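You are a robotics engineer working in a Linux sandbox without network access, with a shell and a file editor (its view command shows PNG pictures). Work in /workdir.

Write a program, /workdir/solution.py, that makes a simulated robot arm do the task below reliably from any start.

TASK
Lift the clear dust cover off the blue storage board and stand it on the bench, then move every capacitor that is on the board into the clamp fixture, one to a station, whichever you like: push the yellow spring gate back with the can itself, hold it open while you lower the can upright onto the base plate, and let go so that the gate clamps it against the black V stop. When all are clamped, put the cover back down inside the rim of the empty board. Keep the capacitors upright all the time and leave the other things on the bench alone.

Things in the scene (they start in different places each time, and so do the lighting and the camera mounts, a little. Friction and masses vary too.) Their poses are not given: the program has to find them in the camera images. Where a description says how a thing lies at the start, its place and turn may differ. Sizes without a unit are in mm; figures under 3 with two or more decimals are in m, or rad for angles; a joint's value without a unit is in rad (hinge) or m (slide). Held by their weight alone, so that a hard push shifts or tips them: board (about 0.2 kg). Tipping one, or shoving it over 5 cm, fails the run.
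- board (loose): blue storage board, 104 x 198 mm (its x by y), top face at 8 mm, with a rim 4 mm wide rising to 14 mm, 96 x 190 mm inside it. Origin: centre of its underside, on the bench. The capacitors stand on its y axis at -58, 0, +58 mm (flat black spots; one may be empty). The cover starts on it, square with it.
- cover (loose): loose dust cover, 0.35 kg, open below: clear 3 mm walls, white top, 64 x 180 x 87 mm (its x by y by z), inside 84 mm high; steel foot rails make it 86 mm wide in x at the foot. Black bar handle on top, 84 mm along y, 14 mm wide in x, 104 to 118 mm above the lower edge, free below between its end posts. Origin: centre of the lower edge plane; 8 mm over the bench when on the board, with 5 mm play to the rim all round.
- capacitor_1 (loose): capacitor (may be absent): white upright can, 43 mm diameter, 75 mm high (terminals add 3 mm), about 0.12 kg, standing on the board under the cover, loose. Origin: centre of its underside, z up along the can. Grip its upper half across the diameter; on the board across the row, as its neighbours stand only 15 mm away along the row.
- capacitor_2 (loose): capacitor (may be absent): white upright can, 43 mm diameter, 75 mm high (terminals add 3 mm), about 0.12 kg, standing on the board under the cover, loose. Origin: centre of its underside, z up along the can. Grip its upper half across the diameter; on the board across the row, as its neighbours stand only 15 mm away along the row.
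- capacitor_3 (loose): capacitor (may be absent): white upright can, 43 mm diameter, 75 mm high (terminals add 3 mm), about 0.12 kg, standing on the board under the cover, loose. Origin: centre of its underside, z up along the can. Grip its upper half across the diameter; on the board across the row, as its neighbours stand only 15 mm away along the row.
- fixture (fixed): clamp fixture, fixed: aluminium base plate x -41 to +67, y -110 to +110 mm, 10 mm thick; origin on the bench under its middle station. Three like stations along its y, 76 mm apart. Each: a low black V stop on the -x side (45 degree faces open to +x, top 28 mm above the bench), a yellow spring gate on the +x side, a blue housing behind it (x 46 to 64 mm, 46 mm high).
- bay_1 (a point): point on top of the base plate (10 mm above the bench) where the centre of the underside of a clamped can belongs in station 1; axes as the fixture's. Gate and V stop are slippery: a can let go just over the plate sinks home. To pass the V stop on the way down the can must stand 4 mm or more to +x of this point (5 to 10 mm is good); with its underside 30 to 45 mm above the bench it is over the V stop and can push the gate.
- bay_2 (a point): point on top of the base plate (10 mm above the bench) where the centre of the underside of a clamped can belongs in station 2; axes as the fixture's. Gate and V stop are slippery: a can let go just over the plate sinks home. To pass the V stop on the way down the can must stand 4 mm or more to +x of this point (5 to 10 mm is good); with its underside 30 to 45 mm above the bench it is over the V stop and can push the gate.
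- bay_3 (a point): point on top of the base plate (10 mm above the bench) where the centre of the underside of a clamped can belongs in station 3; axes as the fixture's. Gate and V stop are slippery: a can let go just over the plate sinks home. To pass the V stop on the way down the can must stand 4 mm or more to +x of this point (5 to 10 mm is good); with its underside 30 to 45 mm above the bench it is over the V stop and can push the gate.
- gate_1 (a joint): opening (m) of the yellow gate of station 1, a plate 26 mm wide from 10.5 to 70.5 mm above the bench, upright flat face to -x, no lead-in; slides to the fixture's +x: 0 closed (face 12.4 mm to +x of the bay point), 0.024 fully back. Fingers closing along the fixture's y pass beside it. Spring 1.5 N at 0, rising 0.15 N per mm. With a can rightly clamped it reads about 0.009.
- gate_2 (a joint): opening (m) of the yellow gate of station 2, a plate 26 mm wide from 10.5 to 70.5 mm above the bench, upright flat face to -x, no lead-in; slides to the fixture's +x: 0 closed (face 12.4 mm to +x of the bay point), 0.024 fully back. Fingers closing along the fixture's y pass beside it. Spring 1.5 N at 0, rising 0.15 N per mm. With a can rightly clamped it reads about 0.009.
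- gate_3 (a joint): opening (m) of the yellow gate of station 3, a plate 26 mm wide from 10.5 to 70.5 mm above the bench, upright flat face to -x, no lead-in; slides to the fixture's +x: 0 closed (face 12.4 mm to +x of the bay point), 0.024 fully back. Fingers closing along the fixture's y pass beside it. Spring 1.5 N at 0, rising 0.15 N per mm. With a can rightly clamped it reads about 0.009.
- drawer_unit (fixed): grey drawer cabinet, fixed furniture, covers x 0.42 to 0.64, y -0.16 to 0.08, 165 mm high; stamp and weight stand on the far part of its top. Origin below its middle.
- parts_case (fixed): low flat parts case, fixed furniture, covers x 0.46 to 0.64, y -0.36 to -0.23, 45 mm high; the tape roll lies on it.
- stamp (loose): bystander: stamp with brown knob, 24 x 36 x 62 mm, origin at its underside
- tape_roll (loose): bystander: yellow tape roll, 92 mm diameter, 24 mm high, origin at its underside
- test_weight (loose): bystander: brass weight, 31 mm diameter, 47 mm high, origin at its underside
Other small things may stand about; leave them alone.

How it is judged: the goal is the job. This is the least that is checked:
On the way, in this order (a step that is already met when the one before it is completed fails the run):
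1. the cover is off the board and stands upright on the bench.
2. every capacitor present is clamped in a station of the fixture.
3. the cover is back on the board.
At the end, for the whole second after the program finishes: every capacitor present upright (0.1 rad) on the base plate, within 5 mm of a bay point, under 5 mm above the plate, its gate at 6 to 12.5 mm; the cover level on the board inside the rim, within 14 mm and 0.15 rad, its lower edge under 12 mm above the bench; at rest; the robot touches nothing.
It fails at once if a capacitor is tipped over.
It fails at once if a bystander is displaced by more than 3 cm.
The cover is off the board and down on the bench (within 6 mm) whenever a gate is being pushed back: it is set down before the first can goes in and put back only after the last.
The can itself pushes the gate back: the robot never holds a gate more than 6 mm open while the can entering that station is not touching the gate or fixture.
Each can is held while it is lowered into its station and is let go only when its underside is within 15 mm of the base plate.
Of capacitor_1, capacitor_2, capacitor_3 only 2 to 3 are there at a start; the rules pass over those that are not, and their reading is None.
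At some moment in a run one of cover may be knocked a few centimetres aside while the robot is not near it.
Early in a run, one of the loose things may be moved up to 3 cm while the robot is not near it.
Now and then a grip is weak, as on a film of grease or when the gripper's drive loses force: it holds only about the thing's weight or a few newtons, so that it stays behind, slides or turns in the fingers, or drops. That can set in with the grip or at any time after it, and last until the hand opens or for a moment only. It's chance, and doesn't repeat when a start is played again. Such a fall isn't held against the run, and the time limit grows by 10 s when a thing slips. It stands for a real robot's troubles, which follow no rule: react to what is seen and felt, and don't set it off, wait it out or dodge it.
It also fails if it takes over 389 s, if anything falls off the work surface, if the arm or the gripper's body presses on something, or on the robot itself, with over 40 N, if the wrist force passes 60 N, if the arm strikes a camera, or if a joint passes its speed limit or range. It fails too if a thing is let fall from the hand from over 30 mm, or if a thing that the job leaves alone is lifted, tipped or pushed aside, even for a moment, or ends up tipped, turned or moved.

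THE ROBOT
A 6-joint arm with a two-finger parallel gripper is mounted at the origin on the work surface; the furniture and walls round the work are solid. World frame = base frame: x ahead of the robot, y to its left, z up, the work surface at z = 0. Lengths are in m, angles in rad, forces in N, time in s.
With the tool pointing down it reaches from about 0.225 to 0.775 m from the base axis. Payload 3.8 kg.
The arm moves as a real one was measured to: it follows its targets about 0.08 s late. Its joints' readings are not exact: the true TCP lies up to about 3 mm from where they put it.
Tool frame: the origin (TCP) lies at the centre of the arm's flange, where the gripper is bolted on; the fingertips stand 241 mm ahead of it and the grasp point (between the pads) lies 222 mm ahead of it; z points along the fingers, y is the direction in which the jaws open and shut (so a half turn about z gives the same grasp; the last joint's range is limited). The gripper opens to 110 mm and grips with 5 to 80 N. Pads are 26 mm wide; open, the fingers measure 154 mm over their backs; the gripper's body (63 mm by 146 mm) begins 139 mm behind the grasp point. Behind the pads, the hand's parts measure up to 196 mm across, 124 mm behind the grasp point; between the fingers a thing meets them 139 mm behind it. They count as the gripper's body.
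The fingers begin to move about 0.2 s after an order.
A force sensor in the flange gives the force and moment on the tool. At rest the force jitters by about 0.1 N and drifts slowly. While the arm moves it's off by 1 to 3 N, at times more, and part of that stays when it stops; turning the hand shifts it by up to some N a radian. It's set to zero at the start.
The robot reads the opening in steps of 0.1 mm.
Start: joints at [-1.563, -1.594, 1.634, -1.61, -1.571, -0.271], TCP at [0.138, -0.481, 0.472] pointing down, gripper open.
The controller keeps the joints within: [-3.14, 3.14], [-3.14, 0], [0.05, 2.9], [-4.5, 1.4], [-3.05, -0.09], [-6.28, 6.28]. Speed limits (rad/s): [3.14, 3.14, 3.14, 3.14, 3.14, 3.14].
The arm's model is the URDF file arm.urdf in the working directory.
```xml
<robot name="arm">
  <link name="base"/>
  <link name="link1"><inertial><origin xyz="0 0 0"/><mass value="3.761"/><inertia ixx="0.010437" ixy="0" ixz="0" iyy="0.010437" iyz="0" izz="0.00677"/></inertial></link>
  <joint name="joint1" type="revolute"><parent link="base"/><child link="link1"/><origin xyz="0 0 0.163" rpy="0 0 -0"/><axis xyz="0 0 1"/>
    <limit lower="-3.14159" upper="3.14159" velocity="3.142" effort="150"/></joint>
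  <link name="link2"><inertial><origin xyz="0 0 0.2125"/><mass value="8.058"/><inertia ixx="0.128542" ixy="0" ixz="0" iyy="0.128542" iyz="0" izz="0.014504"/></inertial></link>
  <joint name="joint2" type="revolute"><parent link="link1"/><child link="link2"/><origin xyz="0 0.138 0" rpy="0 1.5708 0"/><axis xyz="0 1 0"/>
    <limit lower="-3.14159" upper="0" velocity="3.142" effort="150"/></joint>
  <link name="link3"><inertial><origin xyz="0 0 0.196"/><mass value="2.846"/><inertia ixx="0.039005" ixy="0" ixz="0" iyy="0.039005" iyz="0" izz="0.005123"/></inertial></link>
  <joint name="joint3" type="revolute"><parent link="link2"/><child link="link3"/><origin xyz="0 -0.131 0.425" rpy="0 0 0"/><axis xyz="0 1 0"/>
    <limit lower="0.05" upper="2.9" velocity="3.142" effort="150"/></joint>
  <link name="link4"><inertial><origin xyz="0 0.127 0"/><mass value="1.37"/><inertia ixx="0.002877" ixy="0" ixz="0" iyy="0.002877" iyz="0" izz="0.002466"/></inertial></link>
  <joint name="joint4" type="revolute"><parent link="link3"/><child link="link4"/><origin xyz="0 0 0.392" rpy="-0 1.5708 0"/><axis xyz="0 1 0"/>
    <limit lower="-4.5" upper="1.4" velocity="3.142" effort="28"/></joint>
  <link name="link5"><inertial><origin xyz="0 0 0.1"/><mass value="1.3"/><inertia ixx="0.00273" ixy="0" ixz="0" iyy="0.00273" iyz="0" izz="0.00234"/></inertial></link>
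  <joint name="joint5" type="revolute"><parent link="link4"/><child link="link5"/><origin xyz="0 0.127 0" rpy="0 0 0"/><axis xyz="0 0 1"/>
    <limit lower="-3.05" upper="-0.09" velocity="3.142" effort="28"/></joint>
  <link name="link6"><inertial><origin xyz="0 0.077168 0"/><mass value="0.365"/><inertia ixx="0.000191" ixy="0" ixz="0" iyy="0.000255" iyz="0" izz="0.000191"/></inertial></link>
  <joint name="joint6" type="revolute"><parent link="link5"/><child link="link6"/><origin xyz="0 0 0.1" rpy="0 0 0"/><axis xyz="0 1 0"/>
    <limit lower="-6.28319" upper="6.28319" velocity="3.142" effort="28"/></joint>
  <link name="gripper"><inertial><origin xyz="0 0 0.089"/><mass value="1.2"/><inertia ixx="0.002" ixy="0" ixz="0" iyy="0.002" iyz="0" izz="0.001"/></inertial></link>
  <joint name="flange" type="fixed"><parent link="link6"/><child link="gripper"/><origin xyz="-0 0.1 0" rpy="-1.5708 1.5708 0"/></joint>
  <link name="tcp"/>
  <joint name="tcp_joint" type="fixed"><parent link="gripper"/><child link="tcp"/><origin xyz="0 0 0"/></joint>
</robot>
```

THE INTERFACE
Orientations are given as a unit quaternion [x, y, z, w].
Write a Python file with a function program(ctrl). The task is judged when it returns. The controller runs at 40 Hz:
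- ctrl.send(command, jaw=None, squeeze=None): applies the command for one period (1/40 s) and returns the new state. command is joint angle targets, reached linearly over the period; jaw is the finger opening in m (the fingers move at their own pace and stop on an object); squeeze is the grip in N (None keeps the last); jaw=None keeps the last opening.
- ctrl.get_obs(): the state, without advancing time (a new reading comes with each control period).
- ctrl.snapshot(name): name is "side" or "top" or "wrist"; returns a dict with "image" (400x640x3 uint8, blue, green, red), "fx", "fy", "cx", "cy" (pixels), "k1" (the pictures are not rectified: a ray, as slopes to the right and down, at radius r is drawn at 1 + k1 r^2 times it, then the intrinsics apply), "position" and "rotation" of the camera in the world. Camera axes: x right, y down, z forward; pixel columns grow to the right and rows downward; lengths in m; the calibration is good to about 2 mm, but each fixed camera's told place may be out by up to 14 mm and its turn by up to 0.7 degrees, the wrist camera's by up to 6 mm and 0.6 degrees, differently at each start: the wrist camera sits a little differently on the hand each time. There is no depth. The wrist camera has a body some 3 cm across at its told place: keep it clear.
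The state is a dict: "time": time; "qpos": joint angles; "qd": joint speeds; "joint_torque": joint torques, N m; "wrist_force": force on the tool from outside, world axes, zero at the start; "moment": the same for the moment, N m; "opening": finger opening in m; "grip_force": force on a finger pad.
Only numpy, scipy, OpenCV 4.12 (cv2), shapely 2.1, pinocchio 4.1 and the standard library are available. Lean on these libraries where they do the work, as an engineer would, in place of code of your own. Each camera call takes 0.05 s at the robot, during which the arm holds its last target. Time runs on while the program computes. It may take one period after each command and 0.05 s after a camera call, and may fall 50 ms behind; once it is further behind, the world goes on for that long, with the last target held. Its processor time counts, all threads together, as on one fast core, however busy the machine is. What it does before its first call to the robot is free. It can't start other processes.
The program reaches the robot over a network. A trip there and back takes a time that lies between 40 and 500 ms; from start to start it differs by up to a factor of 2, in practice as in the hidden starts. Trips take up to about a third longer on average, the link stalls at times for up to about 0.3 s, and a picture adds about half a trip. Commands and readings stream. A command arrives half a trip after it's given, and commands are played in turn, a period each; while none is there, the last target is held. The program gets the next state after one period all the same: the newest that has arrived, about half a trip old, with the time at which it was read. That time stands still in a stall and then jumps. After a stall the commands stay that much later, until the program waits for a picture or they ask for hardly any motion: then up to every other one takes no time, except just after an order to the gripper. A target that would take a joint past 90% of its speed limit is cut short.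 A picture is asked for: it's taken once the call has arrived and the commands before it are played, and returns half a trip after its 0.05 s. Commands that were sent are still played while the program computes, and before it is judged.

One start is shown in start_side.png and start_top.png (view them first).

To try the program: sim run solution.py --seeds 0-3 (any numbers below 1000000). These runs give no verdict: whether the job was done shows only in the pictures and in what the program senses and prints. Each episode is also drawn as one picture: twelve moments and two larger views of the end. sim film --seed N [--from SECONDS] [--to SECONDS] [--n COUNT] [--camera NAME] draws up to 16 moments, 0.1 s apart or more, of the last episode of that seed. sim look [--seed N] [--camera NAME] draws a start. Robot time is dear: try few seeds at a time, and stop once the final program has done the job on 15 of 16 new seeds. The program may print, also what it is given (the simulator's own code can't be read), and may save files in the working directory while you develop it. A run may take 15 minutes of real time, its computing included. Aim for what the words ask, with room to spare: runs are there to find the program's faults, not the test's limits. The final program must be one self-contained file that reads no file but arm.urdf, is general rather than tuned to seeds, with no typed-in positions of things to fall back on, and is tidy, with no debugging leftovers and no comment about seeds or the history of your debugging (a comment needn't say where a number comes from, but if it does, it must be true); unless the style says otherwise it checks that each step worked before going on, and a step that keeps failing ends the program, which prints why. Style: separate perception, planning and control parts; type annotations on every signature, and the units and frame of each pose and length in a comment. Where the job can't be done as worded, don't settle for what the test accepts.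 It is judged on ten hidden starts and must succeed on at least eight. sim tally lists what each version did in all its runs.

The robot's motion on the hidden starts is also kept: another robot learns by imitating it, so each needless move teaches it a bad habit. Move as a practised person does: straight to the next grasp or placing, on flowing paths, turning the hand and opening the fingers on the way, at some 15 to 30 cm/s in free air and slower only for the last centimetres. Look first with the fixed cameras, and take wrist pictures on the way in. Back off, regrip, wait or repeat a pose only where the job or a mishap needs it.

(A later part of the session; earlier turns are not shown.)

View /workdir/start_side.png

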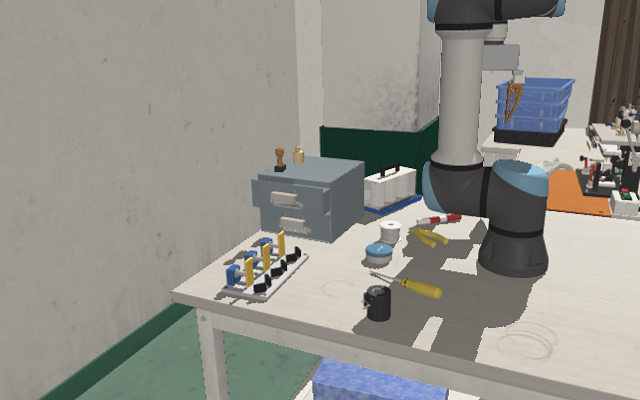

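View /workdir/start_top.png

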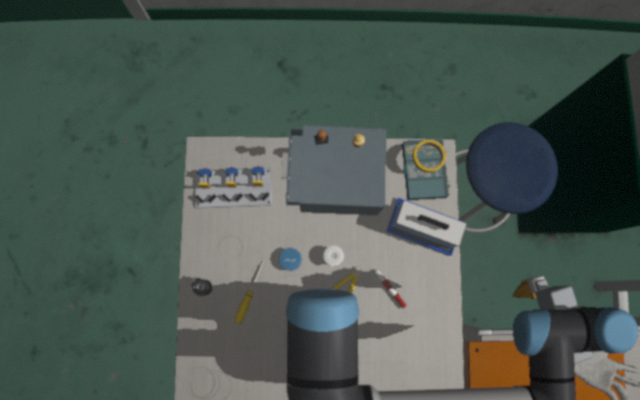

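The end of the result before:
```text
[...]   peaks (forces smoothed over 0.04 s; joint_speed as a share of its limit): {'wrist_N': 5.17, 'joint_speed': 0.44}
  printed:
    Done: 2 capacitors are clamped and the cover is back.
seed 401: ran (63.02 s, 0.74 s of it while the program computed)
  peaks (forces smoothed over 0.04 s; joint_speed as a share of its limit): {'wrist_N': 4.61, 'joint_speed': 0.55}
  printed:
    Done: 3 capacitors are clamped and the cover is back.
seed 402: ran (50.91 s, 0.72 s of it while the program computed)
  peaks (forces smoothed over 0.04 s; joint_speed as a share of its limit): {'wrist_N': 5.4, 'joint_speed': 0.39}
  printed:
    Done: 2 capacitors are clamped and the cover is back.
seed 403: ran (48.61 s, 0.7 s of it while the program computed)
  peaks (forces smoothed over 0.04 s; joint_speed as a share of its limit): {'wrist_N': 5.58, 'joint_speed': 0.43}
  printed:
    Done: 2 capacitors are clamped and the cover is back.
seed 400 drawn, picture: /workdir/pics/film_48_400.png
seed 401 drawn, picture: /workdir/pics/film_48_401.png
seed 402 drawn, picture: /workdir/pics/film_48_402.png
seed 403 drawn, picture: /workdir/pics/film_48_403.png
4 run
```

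```bash
cd /workdir && md5sum solution.py && ls pics/film_*_40[0-3].png && cat > ends.py <<'E'
import sys,glob,cv2,numpy as np
rows=[]
for s in sys.argv[1:]:
    f=sorted(glob.glob(f'pics/film_*_{s}.png'))[-1]; im=cv2.imread(f)
    mid=np.vstack([im[0:225,600:900],im[450:675,300:600]])
    r=np.hstack([mid,im[675:1125]]); cv2.putText(r,s,(320,440),0,1,(0,0,255),2); rows.append(r)
cv2.imwrite('m.png',np.vstack(rows))
E
python3 ends.py 400 401 402 403
```

View /workdir/m.png

```text
e07fa121dacb478b68e58c80dd760483  solution.py
pics/film_48_400.png
pics/film_48_401.png
pics/film_48_402.png
pics/film_48_403.png
```

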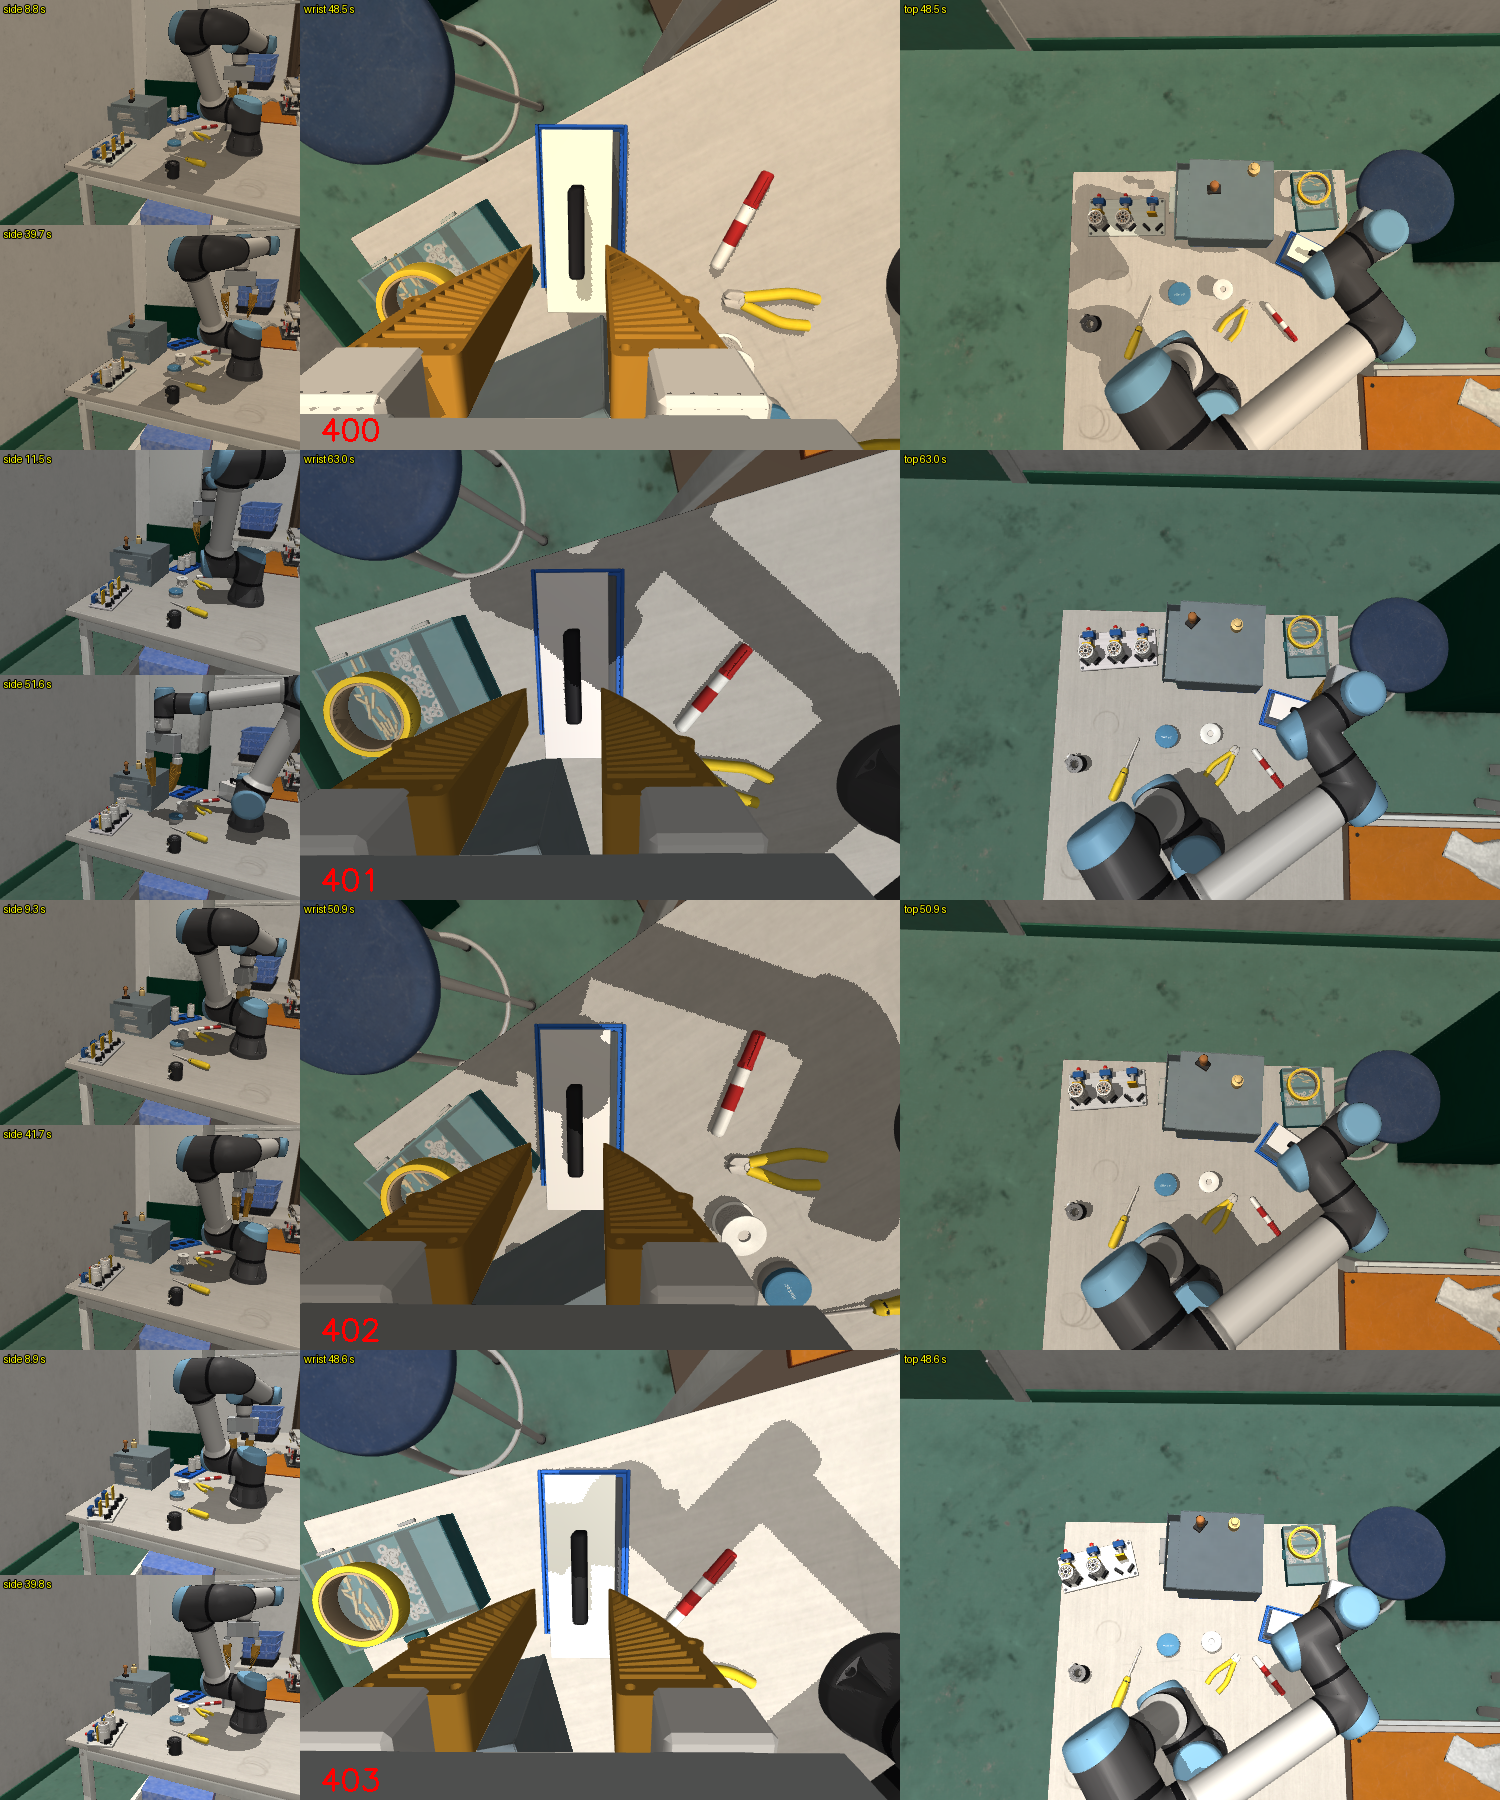

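```bash
cd /workdir && sim run solution.py --seeds 404-407 2>&1 | tail -60; python3 ends.py 404 405 406 407
```

View /workdir/m.png

```text
seed 404: ran (50.13 s, 0.52 s of it while the program computed)
  peaks (forces smoothed over 0.04 s; joint_speed as a share of its limit): {'wrist_N': 4.83, 'joint_speed': 0.56}
  printed:
    Done: 2 capacitors are clamped and the cover is back.
seed 405: ran (55.89 s, 0.84 s of it while the program computed)
  peaks (forces smoothed over 0.04 s; joint_speed as a share of its limit): {'wrist_N': 5.62, 'joint_speed': 0.43}
  printed:
    taking the cover off: the grip lost its force
    Done: 2 capacitors are clamped and the cover is back.
seed 406: ran (64.21 s, 0.71 s of it while the program computed)
  peaks (forces smoothed over 0.04 s; joint_speed as a share of its limit): {'wrist_N': 5.33, 'joint_speed': 0.43}
  printed:
    Done: 3 capacitors are clamped and the cover is back.
seed 407: ran (53.22 s, 0.96 s of it while the program computed)
  peaks (forces smoothed over 0.04 s; joint_speed as a share of its limit): {'wrist_N': 4.74, 'joint_speed': 0.41}
  printed:
    clamping a can: the grip lost its force
    clamping a can: the can is not seen in the hand
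    Done: 2 capacitors are clamped and the cover is back.
seed 404 drawn, picture: /workdir/pics/film_52_404.png
seed 405 drawn, picture: /workdir/pics/film_52_405.png
seed 406 drawn, picture: /workdir/pics/film_52_406.png
seed 407 drawn, picture: /workdir/pics/film_52_407.png
4 run
```

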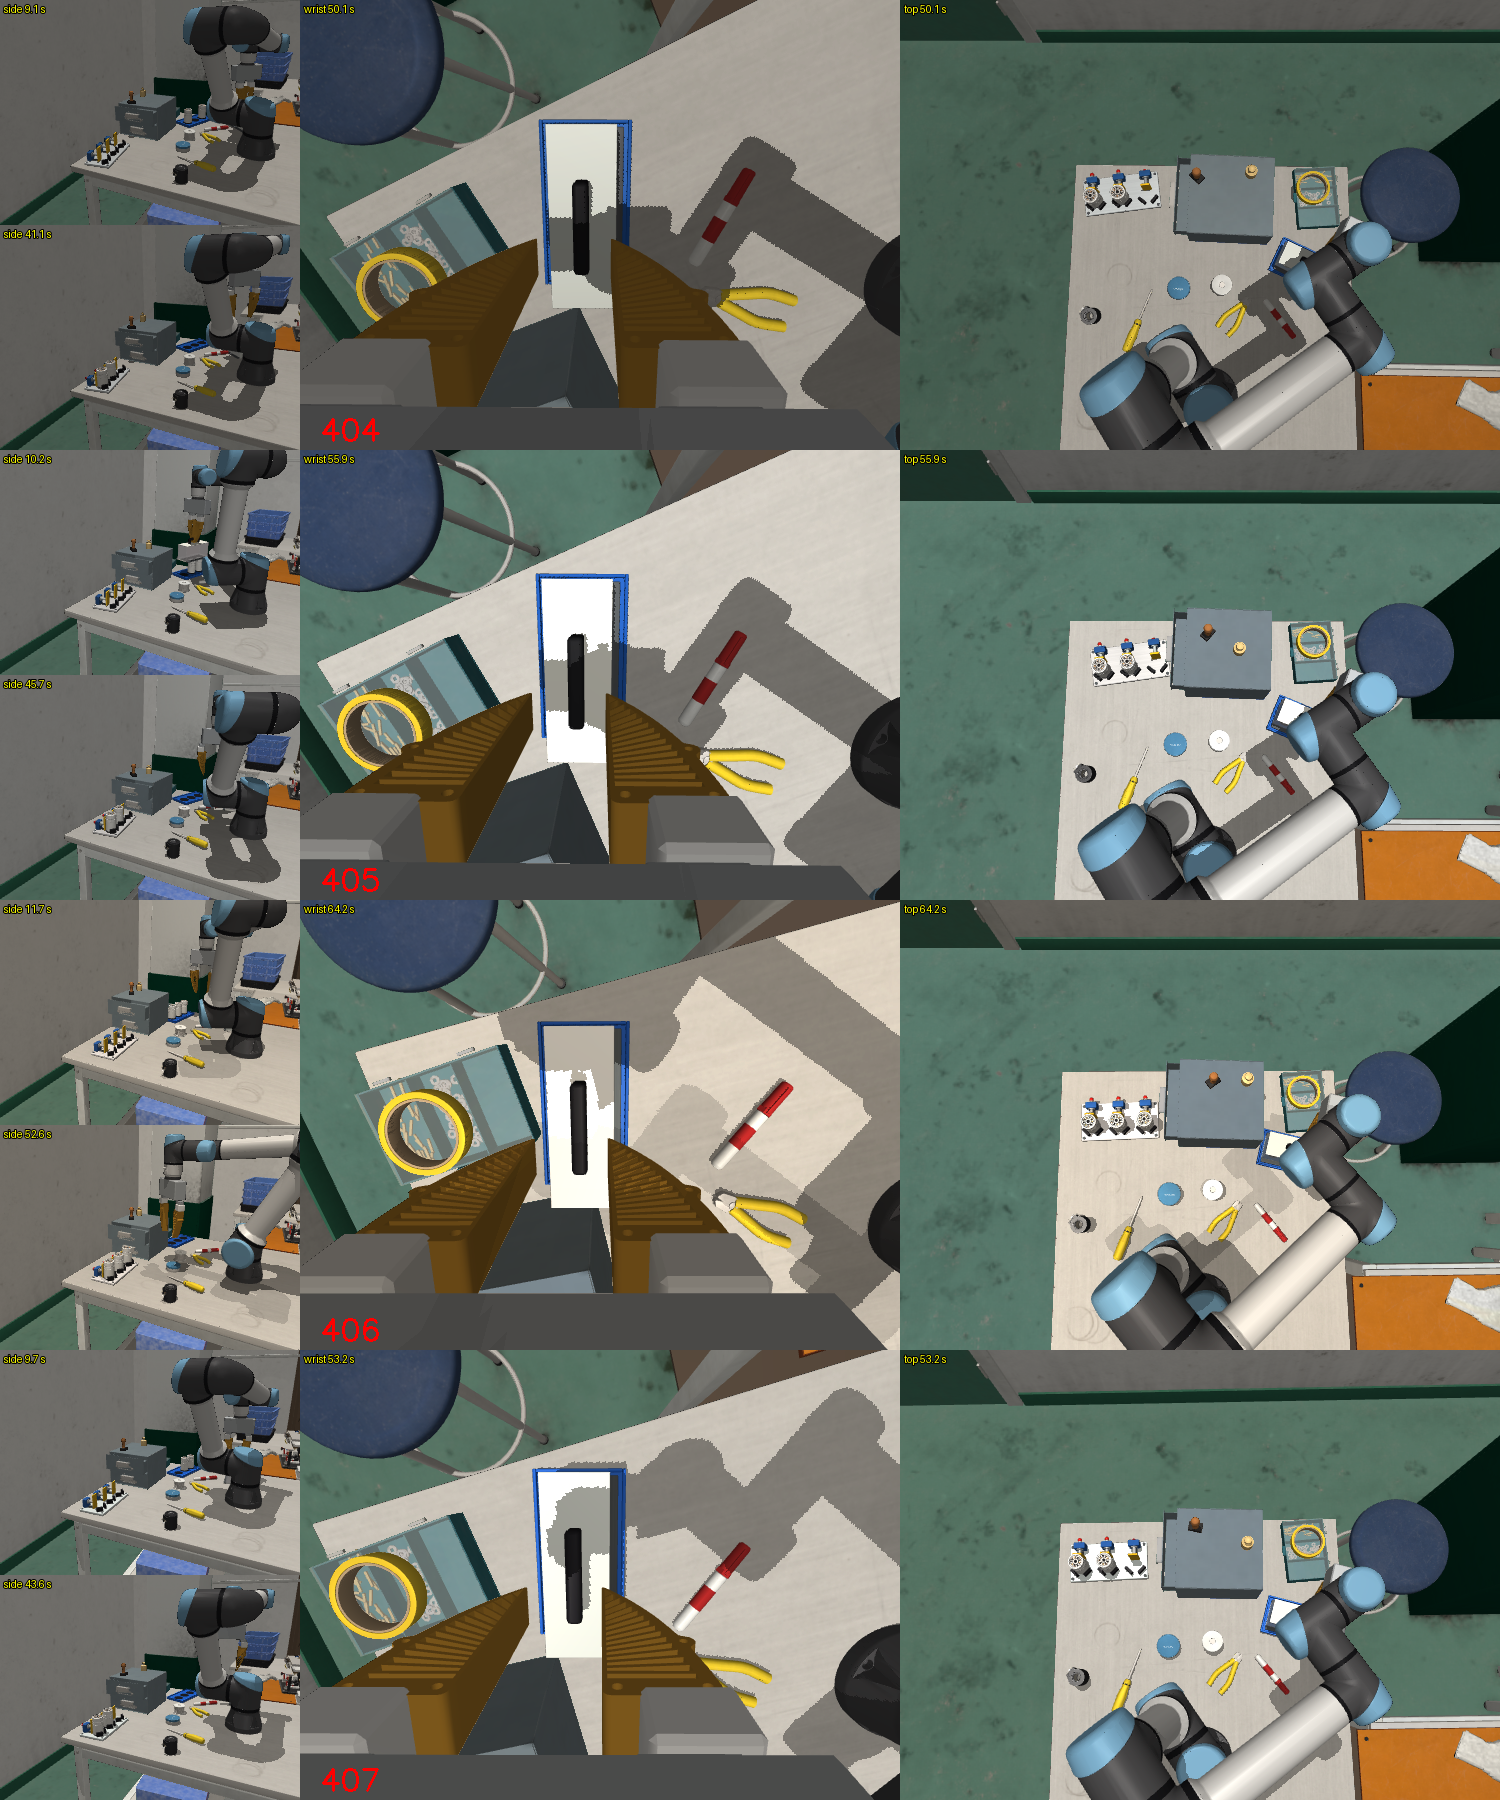

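```bash
cd /workdir && sim run solution.py --seeds 408-411 2>&1 | tail -60; python3 ends.py 408 409 410 411; sim film --seed 407 --from 12 --to 36 --n 16 --camera wrist
```

View /workdir/m.png

```text
seed 408: ran (49.93 s, 0.81 s of it while the program computed)
  peaks (forces smoothed over 0.04 s; joint_speed as a share of its limit): {'wrist_N': 4.52, 'joint_speed': 0.54}
  printed:
    Done: 2 capacitors are clamped and the cover is back.
seed 409: ran (66.88 s, 0.63 s of it while the program computed)
  peaks (forces smoothed over 0.04 s; joint_speed as a share of its limit): {'wrist_N': 4.38, 'joint_speed': 0.55}
  printed:
    taking the cover off: the grip lost its force
    Done: 3 capacitors are clamped and the cover is back.
seed 410: ran (67.08 s, 0.54 s of it while the program computed)
  peaks (forces smoothed over 0.04 s; joint_speed as a share of its limit): {'wrist_N': 4.5, 'joint_speed': 0.57}
  printed:
    Done: 3 capacitors are clamped and the cover is back.
seed 411: ran (68.75 s, 0.38 s of it while the program computed)
  peaks (forces smoothed over 0.04 s; joint_speed as a share of its limit): {'wrist_N': 5.33, 'joint_speed': 0.35}
  printed:
    Done: 3 capacitors are clamped and the cover is back.
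seed 408 drawn, picture: /workdir/pics/film_56_408.png
seed 409 drawn, picture: /workdir/pics/film_56_409.png
seed 410 drawn, picture: /workdir/pics/film_56_410.png
seed 411 drawn, picture: /workdir/pics/film_56_411.png
4 run
picture: /workdir/pics/part_4_407.png
```

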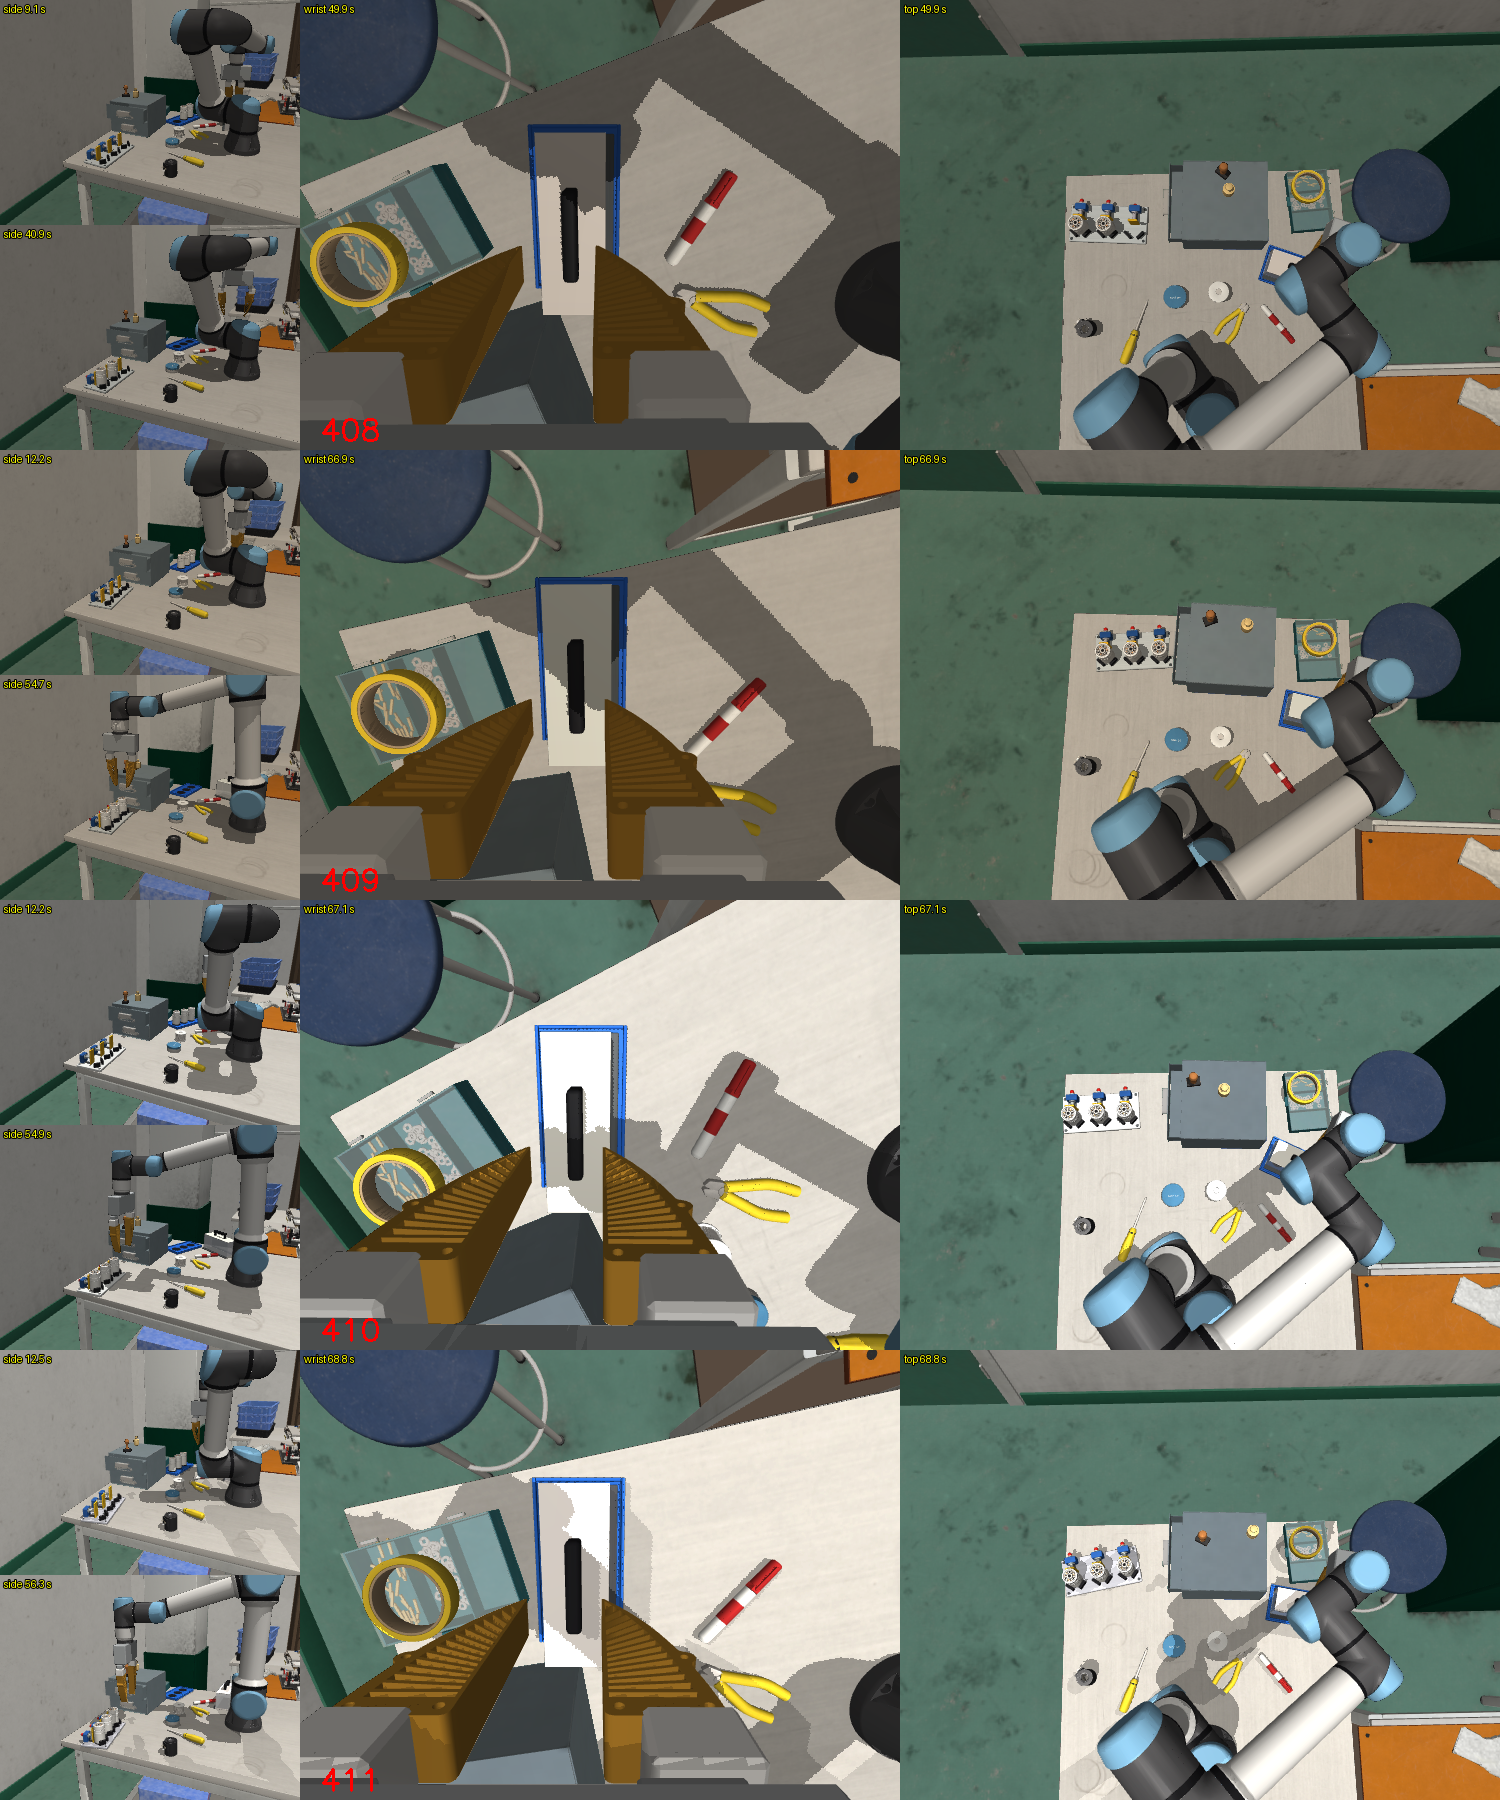

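```bash
cd /workdir && sim run solution.py --seeds 412-415 2>&1 | tail -60; python3 ends.py 412 413 414 415
```

View /workdir/m.png

View /workdir/pics/part_4_407.png

```text
seed 412: ran (70.17 s, 0.95 s of it while the program computed)
  peaks (forces smoothed over 0.04 s; joint_speed as a share of its limit): {'wrist_N': 6.02, 'joint_speed': 0.4}
  printed:
    clamping a can: the grip lost its force
    Done: 3 capacitors are clamped and the cover is back.
seed 413: ran (66.44 s, 0.61 s of it while the program computed)
  peaks (forces smoothed over 0.04 s; joint_speed as a share of its limit): {'wrist_N': 6.48, 'joint_speed': 0.56}
  printed:
    Done: 3 capacitors are clamped and the cover is back.
seed 414: ran (51.67 s, 0.48 s of it while the program computed)
  peaks (forces smoothed over 0.04 s; joint_speed as a share of its limit): {'wrist_N': 5.45, 'joint_speed': 0.57}
  printed:
    Done: 2 capacitors are clamped and the cover is back.
seed 415: ran (71.64 s, 0.82 s of it while the program computed)
  peaks (forces smoothed over 0.04 s; joint_speed as a share of its limit): {'wrist_N': 5.73, 'joint_speed': 0.56}
  printed:
    clamping a can: the grip lost its force
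    clamping a can: the can is not seen in the hand
    Done: 3 capacitors are clamped and the cover is back.
seed 412 drawn, picture: /workdir/pics/film_60_412.png
seed 413 drawn, picture: /workdir/pics/film_60_413.png
seed 414 drawn, picture: /workdir/pics/film_60_414.png
seed 415 drawn, picture: /workdir/pics/film_60_415.png
4 run
```

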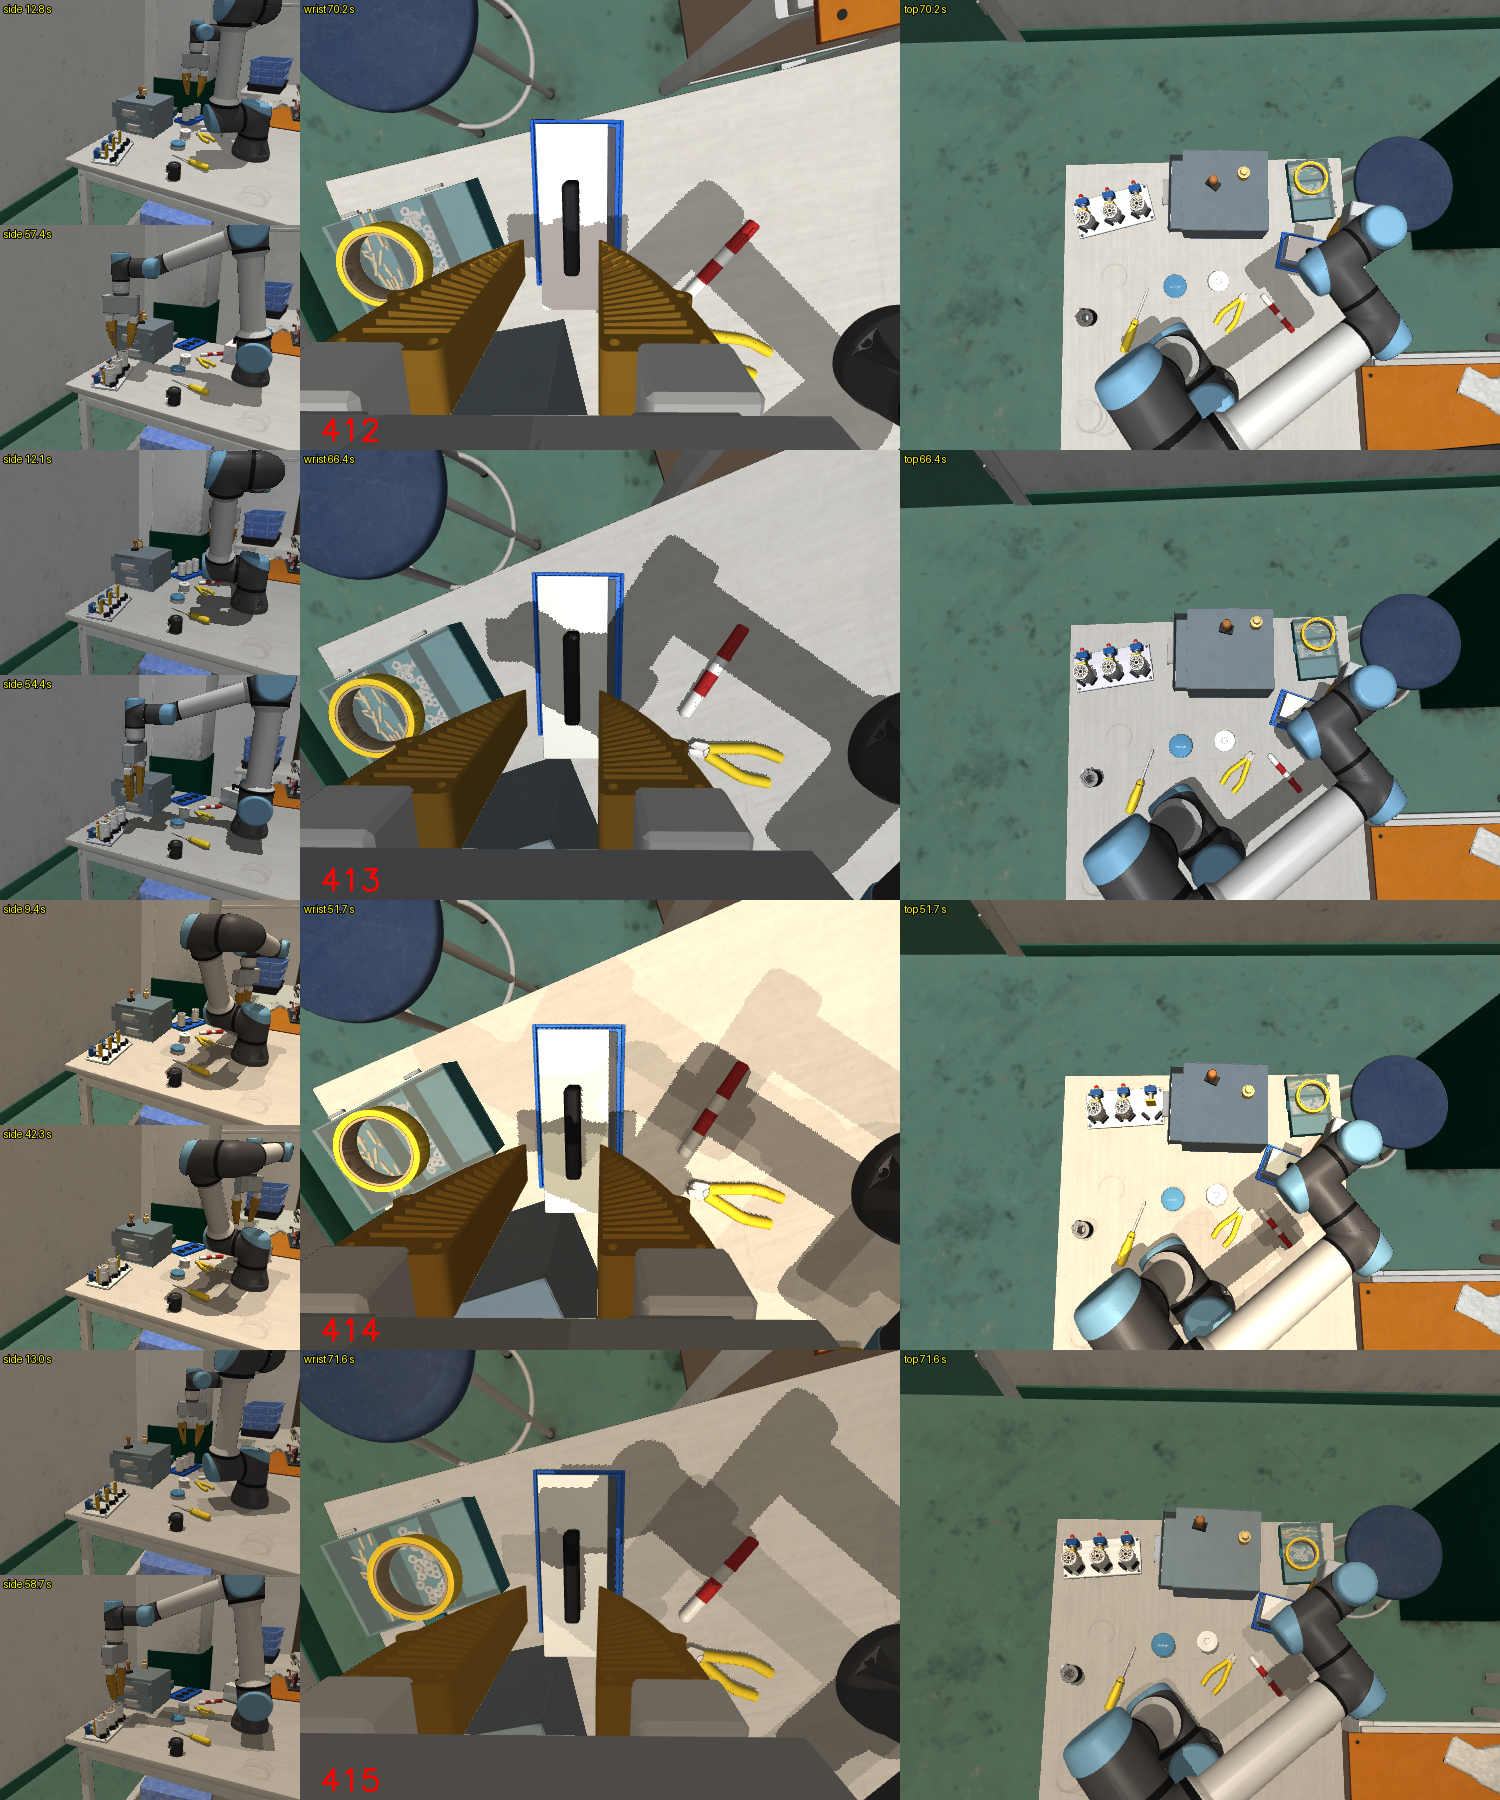

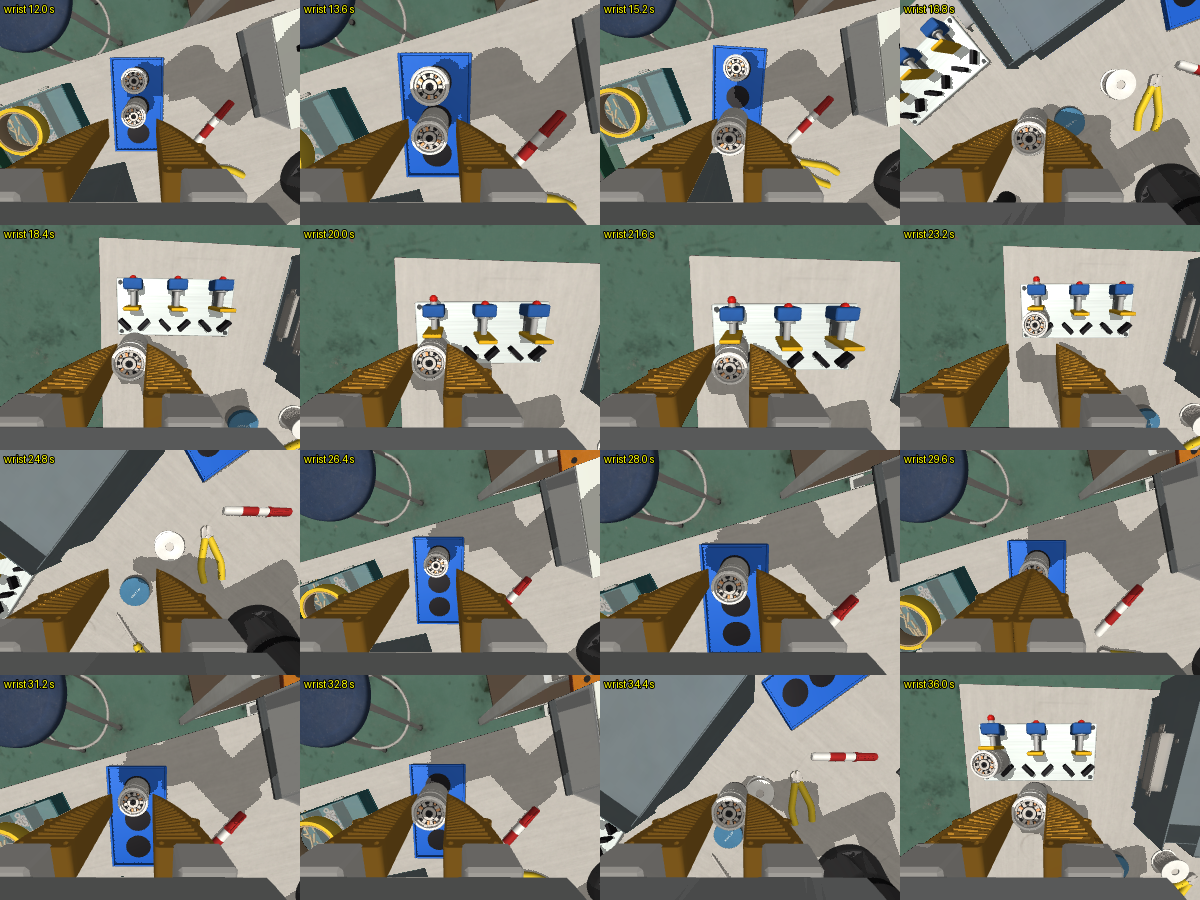

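```bash
cd /workdir && md5sum solution.py; sim tally | tail -30; sim film --seed 415 --from 13 --to 52 --n 16 --camera wrist; sim film --seed 412 --from 13 --to 52 --n 16 --camera wrist; python3 - <<'E'
import glob,cv2,numpy as np,os
a=[cv2.imread(max(glob.glob(f'pics/part_*_{s}.png'),key=os.path.getmtime)) for s in (415,412)]
cv2.imwrite('m.png',np.vstack(a))
E
```

View /workdir/m.png

```text
e07fa121dacb478b68e58c80dd760483  solution.py
versions 1-3: 6 runs
version 4, dev.py: 3 runs, on seeds 0-2; peak wrist force 61 N, highest fall 0 mm, largest shift of a thing to be left alone 0 mm
version 5, dev.py: 3 runs, on seeds 0,106,122; peak wrist force 8 N, highest fall 1 mm, largest shift of a thing to be left alone 0 mm
version 6, dev.py: 4 runs, on seeds 3-5,106; peak wrist force 6 N, highest fall 0 mm, largest shift of a thing to be left alone 0 mm
version 7, dev.py: 4 runs, on seeds 6-9; peak wrist force 7 N, highest fall 0 mm, largest shift of a thing to be left alone 0 mm
version 8, inj1.py: 1 runs, on seeds 9; peak wrist force 4 N, highest fall 0 mm, largest shift of a thing to be left alone 0 mm
version 9, inj2.py: 1 runs, on seeds 8; peak wrist force 15 N, highest fall 102 mm, largest shift of a thing to be left alone 0 mm
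version 10, inj1.py: 2 runs, on seeds 6-7; peak wrist force 7 N, highest fall 86 mm, largest shift of a thing to be left alone 0 mm
version 11, solution.py: 4 runs, on seeds 200-203; peak wrist force 34 N, highest fall 0 mm, largest shift of a thing to be left alone 0 mm
version 12, dev.py: 2 runs, on seeds 200-201; peak wrist force 6 N, highest fall 0 mm, largest shift of a thing to be left alone 0 mm
version 13, solution.py: 8 runs, on seeds 300-307; peak wrist force 7 N, highest fall 1 mm, largest shift of a thing to be left alone 0 mm
version 14, dev.py: 3 runs, on seeds 301,303,305; peak wrist force 7 N, highest fall 1 mm, largest shift of a thing to be left alone 0 mm
version 15, solution.py as it stands: 19 runs, on seeds 301,303,305,400-415; peak wrist force 6 N, highest fall 2 mm, largest shift of a thing to be left alone 0 mm
picture: /workdir/pics/part_5_415.png
picture: /workdir/pics/part_6_412.png
```

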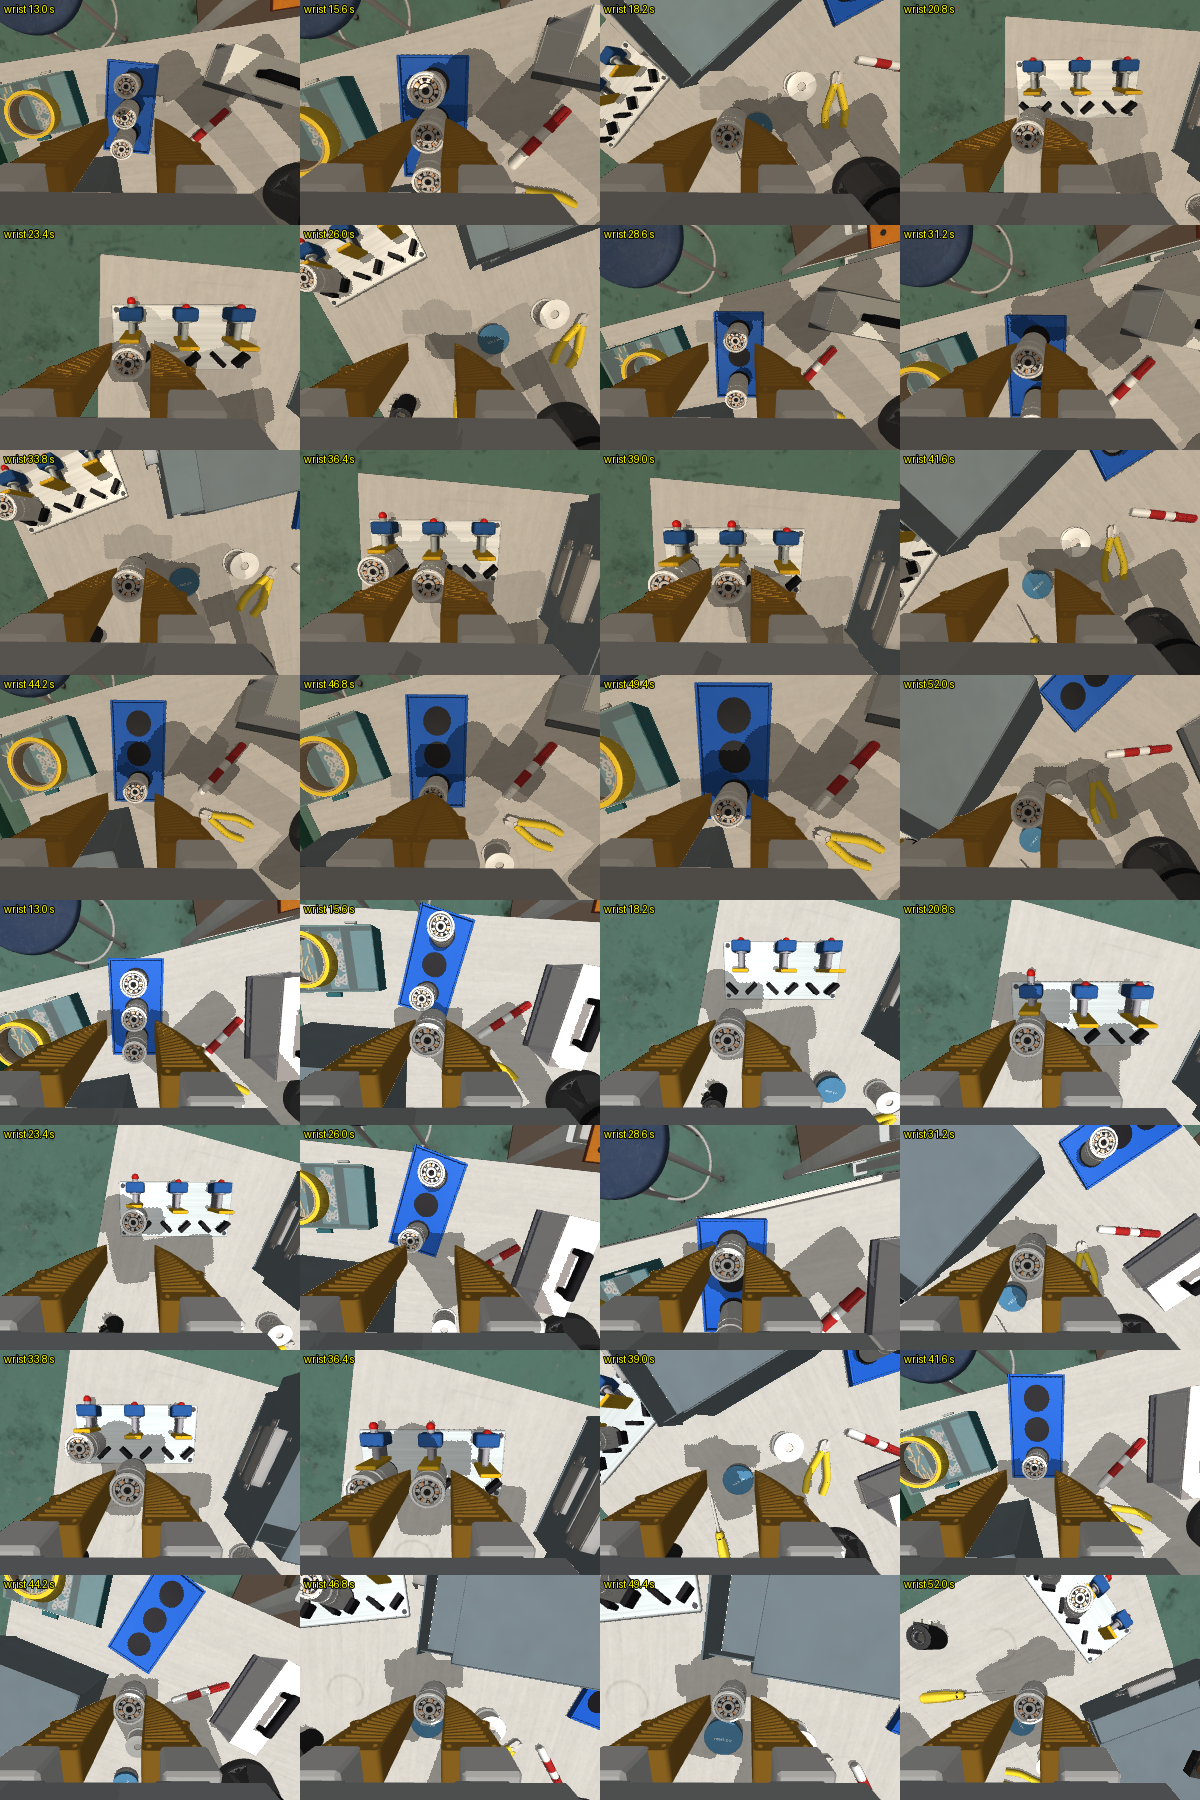

